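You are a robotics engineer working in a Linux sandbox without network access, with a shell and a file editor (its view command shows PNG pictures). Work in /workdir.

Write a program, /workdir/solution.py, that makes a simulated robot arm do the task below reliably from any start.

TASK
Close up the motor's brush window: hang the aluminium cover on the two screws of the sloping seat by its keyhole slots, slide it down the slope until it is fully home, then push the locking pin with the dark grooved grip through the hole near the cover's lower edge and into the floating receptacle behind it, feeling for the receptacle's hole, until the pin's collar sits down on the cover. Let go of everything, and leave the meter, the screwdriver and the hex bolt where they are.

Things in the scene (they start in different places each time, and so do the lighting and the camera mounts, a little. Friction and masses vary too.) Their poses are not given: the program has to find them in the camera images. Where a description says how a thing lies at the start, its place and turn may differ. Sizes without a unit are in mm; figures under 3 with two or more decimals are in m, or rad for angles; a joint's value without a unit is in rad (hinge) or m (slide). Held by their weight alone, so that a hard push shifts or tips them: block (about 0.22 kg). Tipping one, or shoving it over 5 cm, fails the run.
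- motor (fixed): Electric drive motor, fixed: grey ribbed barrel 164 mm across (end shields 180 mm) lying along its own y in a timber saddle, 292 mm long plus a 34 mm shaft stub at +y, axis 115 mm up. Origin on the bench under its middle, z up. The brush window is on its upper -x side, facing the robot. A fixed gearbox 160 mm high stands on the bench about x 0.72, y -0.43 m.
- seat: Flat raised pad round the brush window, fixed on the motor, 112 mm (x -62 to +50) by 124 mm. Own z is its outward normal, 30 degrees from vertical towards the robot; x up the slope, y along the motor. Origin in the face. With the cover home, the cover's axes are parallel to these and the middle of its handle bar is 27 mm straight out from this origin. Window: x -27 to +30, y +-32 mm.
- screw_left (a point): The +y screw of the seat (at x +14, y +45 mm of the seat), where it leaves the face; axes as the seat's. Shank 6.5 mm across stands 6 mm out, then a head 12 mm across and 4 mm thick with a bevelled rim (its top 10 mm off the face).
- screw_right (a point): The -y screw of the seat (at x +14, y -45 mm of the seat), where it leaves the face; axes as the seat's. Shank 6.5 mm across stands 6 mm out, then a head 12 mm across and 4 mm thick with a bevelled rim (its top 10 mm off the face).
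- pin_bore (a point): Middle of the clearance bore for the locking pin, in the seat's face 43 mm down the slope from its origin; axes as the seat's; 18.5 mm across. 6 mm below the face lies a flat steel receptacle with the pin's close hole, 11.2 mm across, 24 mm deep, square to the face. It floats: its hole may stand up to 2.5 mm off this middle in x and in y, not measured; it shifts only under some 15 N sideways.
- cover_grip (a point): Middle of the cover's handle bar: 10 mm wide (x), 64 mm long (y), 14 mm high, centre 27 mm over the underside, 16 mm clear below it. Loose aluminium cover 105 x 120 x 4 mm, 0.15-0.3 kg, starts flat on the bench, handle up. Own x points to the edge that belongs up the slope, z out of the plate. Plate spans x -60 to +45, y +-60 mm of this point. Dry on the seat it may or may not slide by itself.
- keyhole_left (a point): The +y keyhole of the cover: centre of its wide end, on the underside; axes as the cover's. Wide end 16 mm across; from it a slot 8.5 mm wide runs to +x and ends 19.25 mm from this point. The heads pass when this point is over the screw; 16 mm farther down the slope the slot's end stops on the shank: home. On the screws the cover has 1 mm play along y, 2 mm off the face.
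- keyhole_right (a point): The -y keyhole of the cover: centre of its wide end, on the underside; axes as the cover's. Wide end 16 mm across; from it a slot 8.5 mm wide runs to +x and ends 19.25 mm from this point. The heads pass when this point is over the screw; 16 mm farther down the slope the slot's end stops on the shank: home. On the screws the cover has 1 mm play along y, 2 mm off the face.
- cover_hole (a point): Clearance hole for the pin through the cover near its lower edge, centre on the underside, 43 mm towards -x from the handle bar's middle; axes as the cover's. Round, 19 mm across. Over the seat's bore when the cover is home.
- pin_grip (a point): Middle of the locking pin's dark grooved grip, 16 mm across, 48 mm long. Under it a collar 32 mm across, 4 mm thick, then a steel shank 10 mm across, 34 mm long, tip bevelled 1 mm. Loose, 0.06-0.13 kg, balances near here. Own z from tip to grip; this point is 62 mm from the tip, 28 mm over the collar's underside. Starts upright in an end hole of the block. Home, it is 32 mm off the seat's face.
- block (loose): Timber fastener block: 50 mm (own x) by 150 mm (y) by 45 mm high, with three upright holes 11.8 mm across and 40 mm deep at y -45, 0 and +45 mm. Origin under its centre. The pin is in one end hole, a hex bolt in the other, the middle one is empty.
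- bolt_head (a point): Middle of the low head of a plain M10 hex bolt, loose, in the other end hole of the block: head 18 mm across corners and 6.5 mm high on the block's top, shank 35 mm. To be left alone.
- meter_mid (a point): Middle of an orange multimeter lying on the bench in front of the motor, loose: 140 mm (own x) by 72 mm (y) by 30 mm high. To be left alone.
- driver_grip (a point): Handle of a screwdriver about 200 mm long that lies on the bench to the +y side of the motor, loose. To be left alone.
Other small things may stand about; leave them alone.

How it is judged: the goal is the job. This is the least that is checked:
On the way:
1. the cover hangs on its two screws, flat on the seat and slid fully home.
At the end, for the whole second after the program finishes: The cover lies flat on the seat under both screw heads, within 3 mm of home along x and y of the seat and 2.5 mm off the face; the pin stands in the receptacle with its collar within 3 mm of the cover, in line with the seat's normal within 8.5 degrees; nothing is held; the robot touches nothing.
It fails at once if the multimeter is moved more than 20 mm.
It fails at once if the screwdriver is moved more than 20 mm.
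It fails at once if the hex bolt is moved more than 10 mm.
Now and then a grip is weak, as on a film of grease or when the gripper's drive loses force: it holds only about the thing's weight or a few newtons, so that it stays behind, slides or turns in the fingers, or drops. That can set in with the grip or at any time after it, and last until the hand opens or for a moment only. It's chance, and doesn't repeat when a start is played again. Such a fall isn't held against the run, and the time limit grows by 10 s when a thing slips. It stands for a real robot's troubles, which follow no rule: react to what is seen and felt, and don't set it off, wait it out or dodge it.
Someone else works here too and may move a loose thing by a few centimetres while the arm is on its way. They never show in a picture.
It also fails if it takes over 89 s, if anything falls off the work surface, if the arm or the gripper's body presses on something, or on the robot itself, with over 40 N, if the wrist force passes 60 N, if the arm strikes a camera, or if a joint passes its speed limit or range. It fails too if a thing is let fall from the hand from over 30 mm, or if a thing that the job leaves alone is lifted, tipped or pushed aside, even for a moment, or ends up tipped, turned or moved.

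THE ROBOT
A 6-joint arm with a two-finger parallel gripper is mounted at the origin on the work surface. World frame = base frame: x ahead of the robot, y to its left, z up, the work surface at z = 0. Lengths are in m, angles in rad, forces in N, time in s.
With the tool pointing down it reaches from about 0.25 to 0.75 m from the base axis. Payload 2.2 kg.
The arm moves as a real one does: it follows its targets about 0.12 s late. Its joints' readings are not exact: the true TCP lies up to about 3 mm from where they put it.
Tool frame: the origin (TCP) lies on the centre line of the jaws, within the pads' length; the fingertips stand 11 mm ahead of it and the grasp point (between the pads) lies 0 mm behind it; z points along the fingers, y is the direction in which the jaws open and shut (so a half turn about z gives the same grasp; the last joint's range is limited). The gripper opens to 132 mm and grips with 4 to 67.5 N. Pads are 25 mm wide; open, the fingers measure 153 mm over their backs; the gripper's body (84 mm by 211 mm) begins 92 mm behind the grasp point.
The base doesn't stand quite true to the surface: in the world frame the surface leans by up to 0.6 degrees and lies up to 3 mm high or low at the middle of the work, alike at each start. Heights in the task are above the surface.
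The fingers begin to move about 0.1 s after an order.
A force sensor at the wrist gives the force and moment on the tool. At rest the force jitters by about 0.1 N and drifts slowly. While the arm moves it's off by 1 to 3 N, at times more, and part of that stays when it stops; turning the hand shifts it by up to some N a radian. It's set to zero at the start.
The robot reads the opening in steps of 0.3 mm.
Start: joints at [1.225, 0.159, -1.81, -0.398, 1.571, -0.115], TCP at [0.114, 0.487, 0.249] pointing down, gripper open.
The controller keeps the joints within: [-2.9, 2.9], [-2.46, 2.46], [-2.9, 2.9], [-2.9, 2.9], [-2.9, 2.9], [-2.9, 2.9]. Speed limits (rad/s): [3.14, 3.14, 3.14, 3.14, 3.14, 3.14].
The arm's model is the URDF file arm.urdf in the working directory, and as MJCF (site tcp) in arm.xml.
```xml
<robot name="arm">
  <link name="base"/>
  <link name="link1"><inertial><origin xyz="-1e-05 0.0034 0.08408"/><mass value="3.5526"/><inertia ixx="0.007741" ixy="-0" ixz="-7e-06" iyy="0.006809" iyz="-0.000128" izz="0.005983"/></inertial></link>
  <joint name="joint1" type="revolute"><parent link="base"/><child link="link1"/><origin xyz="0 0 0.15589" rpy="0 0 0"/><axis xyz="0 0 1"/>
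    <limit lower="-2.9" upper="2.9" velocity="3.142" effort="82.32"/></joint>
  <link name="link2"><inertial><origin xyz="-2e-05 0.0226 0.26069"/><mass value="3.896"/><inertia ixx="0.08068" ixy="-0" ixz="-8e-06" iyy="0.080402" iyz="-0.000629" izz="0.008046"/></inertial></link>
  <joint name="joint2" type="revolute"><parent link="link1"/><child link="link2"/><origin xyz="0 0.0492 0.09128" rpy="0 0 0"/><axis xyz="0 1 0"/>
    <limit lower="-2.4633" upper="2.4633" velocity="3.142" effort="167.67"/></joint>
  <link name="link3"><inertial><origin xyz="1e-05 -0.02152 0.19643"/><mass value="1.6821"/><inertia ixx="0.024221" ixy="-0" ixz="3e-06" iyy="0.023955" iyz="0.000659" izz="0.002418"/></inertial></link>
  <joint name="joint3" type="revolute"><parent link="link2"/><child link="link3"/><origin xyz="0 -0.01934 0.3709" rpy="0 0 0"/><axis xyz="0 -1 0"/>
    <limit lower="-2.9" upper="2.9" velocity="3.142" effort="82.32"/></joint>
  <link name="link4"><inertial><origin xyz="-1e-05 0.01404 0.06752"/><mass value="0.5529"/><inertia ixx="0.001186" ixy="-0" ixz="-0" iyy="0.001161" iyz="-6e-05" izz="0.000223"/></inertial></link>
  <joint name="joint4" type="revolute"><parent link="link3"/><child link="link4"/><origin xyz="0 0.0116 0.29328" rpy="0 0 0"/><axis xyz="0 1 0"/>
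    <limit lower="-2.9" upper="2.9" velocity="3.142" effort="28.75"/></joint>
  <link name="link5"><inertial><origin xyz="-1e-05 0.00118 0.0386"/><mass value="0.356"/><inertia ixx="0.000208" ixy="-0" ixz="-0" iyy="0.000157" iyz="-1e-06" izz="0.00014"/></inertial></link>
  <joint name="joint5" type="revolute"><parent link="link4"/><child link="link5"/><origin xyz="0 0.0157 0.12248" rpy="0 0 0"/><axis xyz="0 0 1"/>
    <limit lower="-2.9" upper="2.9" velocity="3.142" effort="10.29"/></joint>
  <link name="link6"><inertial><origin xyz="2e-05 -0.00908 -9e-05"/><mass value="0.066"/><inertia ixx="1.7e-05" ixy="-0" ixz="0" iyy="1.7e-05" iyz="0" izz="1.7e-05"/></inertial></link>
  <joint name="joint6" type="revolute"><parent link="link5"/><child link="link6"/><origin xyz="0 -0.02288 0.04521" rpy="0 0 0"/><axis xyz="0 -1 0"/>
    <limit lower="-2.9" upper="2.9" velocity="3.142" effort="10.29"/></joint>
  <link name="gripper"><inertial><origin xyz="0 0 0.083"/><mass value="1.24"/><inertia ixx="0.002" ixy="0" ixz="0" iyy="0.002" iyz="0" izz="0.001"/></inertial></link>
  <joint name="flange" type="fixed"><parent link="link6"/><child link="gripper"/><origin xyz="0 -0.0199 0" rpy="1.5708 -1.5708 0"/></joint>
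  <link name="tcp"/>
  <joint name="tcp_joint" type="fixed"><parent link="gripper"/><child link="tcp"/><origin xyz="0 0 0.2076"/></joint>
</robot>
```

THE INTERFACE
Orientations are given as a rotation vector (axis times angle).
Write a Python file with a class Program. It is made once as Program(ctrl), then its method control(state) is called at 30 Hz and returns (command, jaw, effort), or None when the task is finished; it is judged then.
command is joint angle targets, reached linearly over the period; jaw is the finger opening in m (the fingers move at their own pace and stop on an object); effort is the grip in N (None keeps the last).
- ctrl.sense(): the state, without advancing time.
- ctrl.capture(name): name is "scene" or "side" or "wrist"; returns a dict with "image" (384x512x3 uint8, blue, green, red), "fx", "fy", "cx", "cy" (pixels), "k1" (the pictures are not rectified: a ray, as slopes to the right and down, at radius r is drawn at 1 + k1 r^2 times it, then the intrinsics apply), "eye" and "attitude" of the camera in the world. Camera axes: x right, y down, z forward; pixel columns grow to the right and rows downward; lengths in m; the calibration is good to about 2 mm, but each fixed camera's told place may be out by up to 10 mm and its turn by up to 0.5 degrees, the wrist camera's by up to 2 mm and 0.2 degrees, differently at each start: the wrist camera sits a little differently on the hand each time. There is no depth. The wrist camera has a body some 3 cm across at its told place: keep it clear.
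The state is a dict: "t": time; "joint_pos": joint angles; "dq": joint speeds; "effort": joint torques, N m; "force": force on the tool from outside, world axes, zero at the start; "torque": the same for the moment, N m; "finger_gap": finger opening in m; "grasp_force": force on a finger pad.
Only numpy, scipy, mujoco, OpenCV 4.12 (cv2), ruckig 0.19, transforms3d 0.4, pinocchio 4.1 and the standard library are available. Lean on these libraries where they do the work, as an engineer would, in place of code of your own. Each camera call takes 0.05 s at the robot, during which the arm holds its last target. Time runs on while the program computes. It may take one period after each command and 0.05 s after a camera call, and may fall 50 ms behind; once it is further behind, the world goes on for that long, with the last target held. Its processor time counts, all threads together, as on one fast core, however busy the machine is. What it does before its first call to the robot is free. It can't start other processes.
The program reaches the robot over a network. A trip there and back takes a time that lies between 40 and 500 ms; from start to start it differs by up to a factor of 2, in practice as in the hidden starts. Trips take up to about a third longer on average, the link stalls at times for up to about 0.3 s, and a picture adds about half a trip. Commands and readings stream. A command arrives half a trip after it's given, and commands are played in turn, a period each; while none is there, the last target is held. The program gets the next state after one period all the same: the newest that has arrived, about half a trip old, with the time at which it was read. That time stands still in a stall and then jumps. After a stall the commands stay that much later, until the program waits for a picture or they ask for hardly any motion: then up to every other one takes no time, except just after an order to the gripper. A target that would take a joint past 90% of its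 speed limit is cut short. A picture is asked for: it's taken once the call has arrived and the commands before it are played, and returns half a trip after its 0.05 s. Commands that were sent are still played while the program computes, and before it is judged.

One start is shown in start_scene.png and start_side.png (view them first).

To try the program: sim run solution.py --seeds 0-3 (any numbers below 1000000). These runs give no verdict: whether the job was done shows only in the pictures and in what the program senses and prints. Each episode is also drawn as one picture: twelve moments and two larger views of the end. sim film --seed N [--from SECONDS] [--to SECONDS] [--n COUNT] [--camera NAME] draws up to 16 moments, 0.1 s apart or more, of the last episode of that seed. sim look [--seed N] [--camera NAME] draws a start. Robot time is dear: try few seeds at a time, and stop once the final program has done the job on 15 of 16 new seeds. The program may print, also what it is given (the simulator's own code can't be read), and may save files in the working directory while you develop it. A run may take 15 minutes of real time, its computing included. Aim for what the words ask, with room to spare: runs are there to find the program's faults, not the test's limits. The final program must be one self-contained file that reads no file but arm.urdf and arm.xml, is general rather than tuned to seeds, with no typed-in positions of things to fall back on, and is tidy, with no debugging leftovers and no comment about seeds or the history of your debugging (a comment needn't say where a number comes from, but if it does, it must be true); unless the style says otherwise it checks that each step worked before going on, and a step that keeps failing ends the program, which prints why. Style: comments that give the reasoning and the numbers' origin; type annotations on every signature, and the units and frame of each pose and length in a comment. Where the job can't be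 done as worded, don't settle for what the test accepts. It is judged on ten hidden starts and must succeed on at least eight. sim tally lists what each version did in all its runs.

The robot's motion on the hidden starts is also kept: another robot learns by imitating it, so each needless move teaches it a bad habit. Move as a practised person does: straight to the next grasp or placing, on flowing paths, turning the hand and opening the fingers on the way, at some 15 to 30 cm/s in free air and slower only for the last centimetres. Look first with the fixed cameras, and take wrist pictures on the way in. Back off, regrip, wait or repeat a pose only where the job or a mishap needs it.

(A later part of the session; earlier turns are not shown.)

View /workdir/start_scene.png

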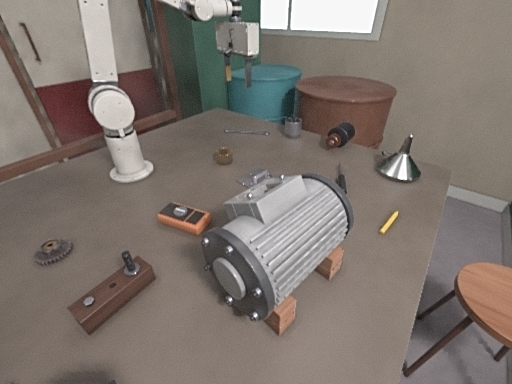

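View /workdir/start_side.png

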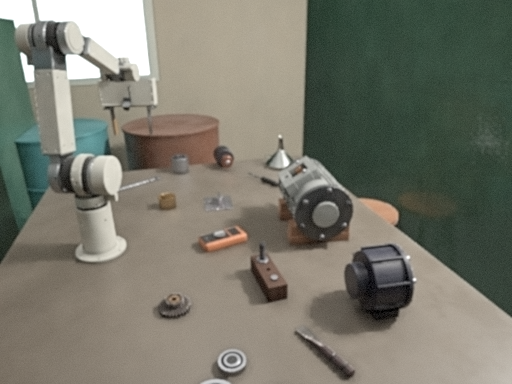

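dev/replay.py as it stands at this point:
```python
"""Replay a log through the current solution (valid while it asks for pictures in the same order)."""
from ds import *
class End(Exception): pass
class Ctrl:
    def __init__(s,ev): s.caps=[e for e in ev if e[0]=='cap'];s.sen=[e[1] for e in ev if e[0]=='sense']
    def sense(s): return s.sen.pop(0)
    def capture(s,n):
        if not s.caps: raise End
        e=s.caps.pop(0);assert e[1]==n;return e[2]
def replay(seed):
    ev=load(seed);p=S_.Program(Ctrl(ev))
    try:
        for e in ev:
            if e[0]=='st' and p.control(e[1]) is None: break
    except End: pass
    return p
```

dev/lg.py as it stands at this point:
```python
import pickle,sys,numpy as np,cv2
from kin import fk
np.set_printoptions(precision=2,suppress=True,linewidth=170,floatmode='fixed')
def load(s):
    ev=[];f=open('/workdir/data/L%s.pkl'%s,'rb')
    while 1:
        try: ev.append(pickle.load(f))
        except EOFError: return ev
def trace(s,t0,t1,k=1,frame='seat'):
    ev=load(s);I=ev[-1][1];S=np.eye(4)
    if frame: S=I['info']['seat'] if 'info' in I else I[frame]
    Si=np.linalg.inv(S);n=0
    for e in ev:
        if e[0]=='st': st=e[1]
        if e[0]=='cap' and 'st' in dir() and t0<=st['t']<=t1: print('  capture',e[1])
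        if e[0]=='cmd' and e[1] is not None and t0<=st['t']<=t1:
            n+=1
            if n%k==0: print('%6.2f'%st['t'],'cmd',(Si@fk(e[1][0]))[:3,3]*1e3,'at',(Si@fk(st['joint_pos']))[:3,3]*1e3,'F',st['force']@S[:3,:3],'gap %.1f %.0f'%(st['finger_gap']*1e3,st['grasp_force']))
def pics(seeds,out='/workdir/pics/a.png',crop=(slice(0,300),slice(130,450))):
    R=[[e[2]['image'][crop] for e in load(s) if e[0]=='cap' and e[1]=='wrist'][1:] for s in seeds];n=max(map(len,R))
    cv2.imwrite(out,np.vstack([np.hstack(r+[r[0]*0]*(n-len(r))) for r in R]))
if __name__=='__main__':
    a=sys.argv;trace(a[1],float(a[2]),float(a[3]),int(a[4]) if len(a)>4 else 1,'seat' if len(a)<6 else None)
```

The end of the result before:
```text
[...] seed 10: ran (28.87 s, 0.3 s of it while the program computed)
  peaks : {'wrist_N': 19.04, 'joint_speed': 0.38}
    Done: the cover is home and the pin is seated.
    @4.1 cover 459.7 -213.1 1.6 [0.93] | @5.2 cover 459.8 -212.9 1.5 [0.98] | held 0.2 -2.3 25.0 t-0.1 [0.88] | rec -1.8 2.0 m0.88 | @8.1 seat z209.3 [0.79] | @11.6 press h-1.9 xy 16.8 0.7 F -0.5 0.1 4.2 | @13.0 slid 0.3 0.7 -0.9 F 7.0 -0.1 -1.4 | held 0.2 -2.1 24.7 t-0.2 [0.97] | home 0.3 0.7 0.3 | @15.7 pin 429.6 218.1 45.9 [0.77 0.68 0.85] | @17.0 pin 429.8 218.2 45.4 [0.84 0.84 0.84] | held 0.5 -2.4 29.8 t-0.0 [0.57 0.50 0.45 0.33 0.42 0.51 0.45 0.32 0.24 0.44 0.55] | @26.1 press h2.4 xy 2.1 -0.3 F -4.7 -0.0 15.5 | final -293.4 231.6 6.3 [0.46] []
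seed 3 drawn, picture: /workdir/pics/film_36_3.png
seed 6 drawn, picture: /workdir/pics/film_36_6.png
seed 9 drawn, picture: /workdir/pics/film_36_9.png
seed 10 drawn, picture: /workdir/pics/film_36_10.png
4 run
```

```bash
cd /workdir/dev; cat > t6.py <<'E'
from replay import *
ims=[]
_h=S_.Program.pin_is_home
def h(s,v):
    home=s.receptacle@pose((0,0,.004));r=_h(s,v)
    if not getattr(s,'seen',0): ims.append(show(v,pin_edges(v,home),home,z=5,n=90,c=(0,0,.025)))
    s.seen=1;return r
S_.Program.pin_is_home=h
_m=S_.Program.measure_held
def m(s,v,e,sp):
    h0=s.held;_m(s,v,e,sp)
    if s.load is PIN_POINTS:
        for T in(v.tool@h0,v.tool@s.held): ims.append(show(v,e(T),T,z=5,n=90,c=(0,0,.025)))
        print(h0[:3,3]*1e3,s.held[:3,3]*1e3)
S_.Program.measure_held=m
for s in sys.argv[1].split(','): replay(s)
sheet(ims,3)
E
OPENBLAS_NUM_THREADS=1 python3 t6.py 3,6,9,10 | grep '^\['; python3 lg.py 10 17 27.5 5
```

View /workdir/pics/a.png

```text
[-0.35 -0.63 29.26] [ 0.16 -1.38 31.60]
[-0.07 -0.27 29.10] [ 0.25 -0.53 29.22]
[-0.15  0.06 28.84] [ 0.84  0.23 28.93]
[ 0.32 -2.26 29.69] [ 0.47 -2.42 29.75]
  capture wrist
 17.43 cmd [-321.56  233.40   30.85] at [-321.68  233.52   31.06] F [ 0.08 -0.46  0.04] gap 80.0 0
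 17.59 cmd [-321.56  233.40   30.85] at [-321.57  233.36   31.00] F [-0.33 -0.39 -0.01] gap 73.8 0
 17.76 cmd [-321.56  233.40   30.85] at [-321.54  233.32   30.99] F [-0.39 -0.33 -0.01] gap 31.0 0
 17.93 cmd [-321.29  233.40   31.32] at [-321.54  233.31   30.98] F [-0.23 -0.19 -0.03] gap 15.2 28
 18.09 cmd [-320.56  233.40   32.58] at [-321.54  233.31   30.98] F [-0.24 -0.17 -0.01] gap 15.2 28
 18.26 cmd [-319.73  233.41   34.01] at [-321.53  233.32   30.98] F [-0.31 -0.20  0.05] gap 15.2 28
 18.43 cmd [-318.38  233.41   36.36] at [-322.10  232.94   31.28] F [2.33 0.45 3.21] gap 15.2 28
 18.59 cmd [-315.89  233.42   40.67] at [-322.91  231.96   33.22] F [-1.26 -0.27 -1.28] gap 15.2 28
 18.76 cmd [-311.79  233.43   47.77] at [-318.93  232.79   37.25] F [-1.08  0.43 -1.43] gap 15.2 28
 18.93 cmd [-306.21  233.44   57.44] at [-314.98  233.05   43.17] F [-1.47 -0.36 -0.15] gap 15.2 28
 19.09 cmd [-298.95  233.46   70.01] at [-309.94  233.16   51.47] F [-0.84  0.19 -0.68] gap 15.2 28
 19.26 cmd [-286.06  233.09   91.71] at [-303.32  233.28   62.47] F [ 0.21 -0.28 -0.58] gap 15.2 28
 19.43 cmd [-256.25  213.46  112.31] at [-294.98  233.09   77.50] F [-0.17  0.21 -0.86] gap 15.2 28
 19.59 cmd [-223.65  184.88  123.08] at [-274.94  226.96  101.06] F [-1.51  2.41  0.60] gap 15.2 28
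 19.76 cmd [-192.44  155.34  129.27] at [-241.97  203.05  117.80] F [ 0.07  1.42 -0.67] gap 15.2 28
 19.93 cmd [-162.24  125.63  132.65] at [-207.77  174.35  127.68] F [ 0.21 -1.57 -0.34] gap 15.2 28
 20.09 cmd [-132.46   95.60  133.74] at [-176.86  144.52  132.86] F [-2.46 -0.23 -2.98] gap 15.2 28
 20.26 cmd [-102.53   64.84  132.27] at [-147.10  115.11  135.45] F [-0.94  1.71 -0.97] gap 15.2 28
 20.43 cmd [-72.38  33.37 126.83] at [-115.46   84.71  139.22] F [-0.38 -0.83  0.34] gap 15.2 28
 20.59 cmd [-48.77   8.39 115.04] at [-89.38  53.40 135.13] F [-1.43 -0.61 -0.05] gap 15.2 28
 20.76 cmd [-42.60   1.79 103.19] at [-61.34  22.83 127.11] F [ 0.50 -1.23 -3.67] gap 15.2 28
  capture wrist
 20.93 cmd [-42.49   1.68 101.67] at [-44.01   4.47 114.07] F [-0.14 -0.89 -1.04] gap 15.2 28
 21.37 cmd [-42.47   1.66  96.99] at [-42.43   1.86 102.28] F [-0.36 -0.30 -0.97] gap 15.2 28
 21.53 cmd [-42.39   1.60  82.92] at [-42.23   1.89 101.14] F [-0.37  0.04 -1.24] gap 15.2 28
 21.70 cmd [-42.34   1.56  73.22] at [-41.93   1.93  91.95] F [-1.09  0.51 -2.01] gap 15.2 28
 21.87 cmd [-42.34   1.56  70.32] at [-42.95   1.98  77.29] F [-0.83 -0.16 -1.08] gap 15.2 28
 22.03 cmd [-42.34   1.56  67.08] at [-42.88   2.00  71.29] F [-0.51 -0.36 -1.29] gap 15.2 28
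 22.20 cmd [-42.34   1.56  64.59] at [-42.14   2.00  69.13] F [-0.33  0.18 -1.25] gap 15.2 28
 22.37 cmd [-42.34   1.56  62.78] at [-42.28   1.37  66.00] F [-0.13 -0.11 -0.51] gap 15.2 28
 22.53 cmd [-42.34   1.56  61.47] at [-42.31   1.37  63.76] F [-0.19 -0.06 -1.12] gap 15.2 28
 22.70 cmd [-42.34   1.56  60.30] at [-42.31   1.37  62.18] F [-0.44 -0.30 -1.28] gap 15.2 28
 22.87 cmd [-42.34   1.56  59.14] at [-42.29   1.26  60.98] F [-0.73 -0.36 -0.76] gap 15.2 28
 23.03 cmd [-42.35   1.56  57.97] at [-42.30   1.26  59.81] F [-0.45 -0.12 -0.55] gap 15.2 28
 23.20 cmd [-42.35   1.56  56.80] at [-42.31   1.27  58.63] F [-0.38 -0.19 -1.11] gap 15.2 28
 23.37 cmd [-42.35   1.56  55.64] at [-42.31   1.17  57.46] F [-0.65 -0.48 -1.01] gap 15.2 28
 23.53 cmd [-42.35   1.56  54.46] at [-42.32   1.17  56.29] F [-0.51 -0.20 -0.78] gap 15.2 28
 23.70 cmd [-42.35   1.56  52.50] at [-42.32   1.18  55.12] F [-0.25  0.31 -1.16] gap 15.2 28
 23.87 cmd [-42.35   1.56  48.97] at [-42.27   1.18  53.78] F [-0.45 -0.20 -0.92] gap 15.2 28
 24.03 cmd [-42.35   1.56  45.31] at [-42.23   1.19  51.13] F [-0.13 -0.33 -0.81] gap 15.2 28
 24.20 cmd [-42.36   1.56  41.64] at [-42.36   1.21  47.36] F [-0.67 -0.19 -0.95] gap 15.2 28
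 24.37 cmd [-42.36   1.56  38.48] at [-42.35   1.22  43.69] F [-0.29 -0.32 -0.88] gap 15.2 28
 24.53 cmd [-42.36   1.56  36.93] at [-42.37   1.23  40.09] F [-0.01 -0.41 -0.98] gap 15.2 28
 24.70 cmd [-42.36   1.56  36.07] at [-42.39   1.24  37.63] F [-0.12 -0.23 -0.51] gap 15.2 28
 24.87 cmd [-42.36   1.56  35.24] at [-42.37   1.24  36.52] F [-0.13 -0.16 -0.75] gap 15.2 28
 25.03 cmd [-42.36   1.56  34.41] at [-42.32   1.25  35.74] F [-0.06 -0.19 -0.65] gap 15.2 28
 25.20 cmd [-42.36   1.56  33.57] at [-42.33   1.25  34.89] F [-0.80 -0.19 -0.91] gap 15.2 28
 25.37 cmd [-42.36   1.56  32.74] at [-42.34   1.25  34.05] F [-0.20 -0.21 -1.03] gap 15.2 28
 25.53 cmd [-42.36   1.56  31.91] at [-42.34   1.25  33.21] F [-0.27 -0.21 -1.04] gap 15.2 28
 25.70 cmd [-42.36   1.56  31.07] at [-42.34   1.26  32.37] F [-0.77 -0.14 -0.88] gap 15.2 28
 25.87 cmd [-42.36   1.56  30.35] at [-41.56   1.28  32.20] F [-1.25 -0.00  4.54] gap 15.2 28
 26.03 cmd [-42.36   1.56  30.03] at [-40.69   1.29  32.16] F [-2.28  0.17 10.27] gap 15.2 28
 26.20 cmd [-40.83   1.35  31.70] at [-40.41   1.31  32.11] F [-6.13 -0.27 16.52] gap 15.2 28
 26.37 cmd [-40.83   1.35  31.70] at [-40.36   1.31  32.11] F [-7.15 -0.27 16.34] gap 15.2 28
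 26.53 cmd [-40.84   1.35  32.30] at [-40.39   1.29  31.90] F [ 0.67  0.19 -0.12] gap 30.7 0
 26.70 cmd [-40.89   1.37  42.82] at [-40.44   1.27  31.86] F [ 0.02 -0.16 -0.56] gap 33.8 0
 26.87 cmd [-41.01   1.39  66.80] at [-40.68   1.25  32.62] F [-0.86 -0.77 -2.30] gap 34.1 0
 27.03 cmd [-41.12   1.42  89.11] at [-39.44   1.20  50.41] F [ 0.16 -1.21 -0.02] gap 34.1 0
 27.20 cmd [-41.16   1.43  96.52] at [-38.66   1.12  75.95] F [0.85 0.06 0.44] gap 34.1 0
  capture wrist
```

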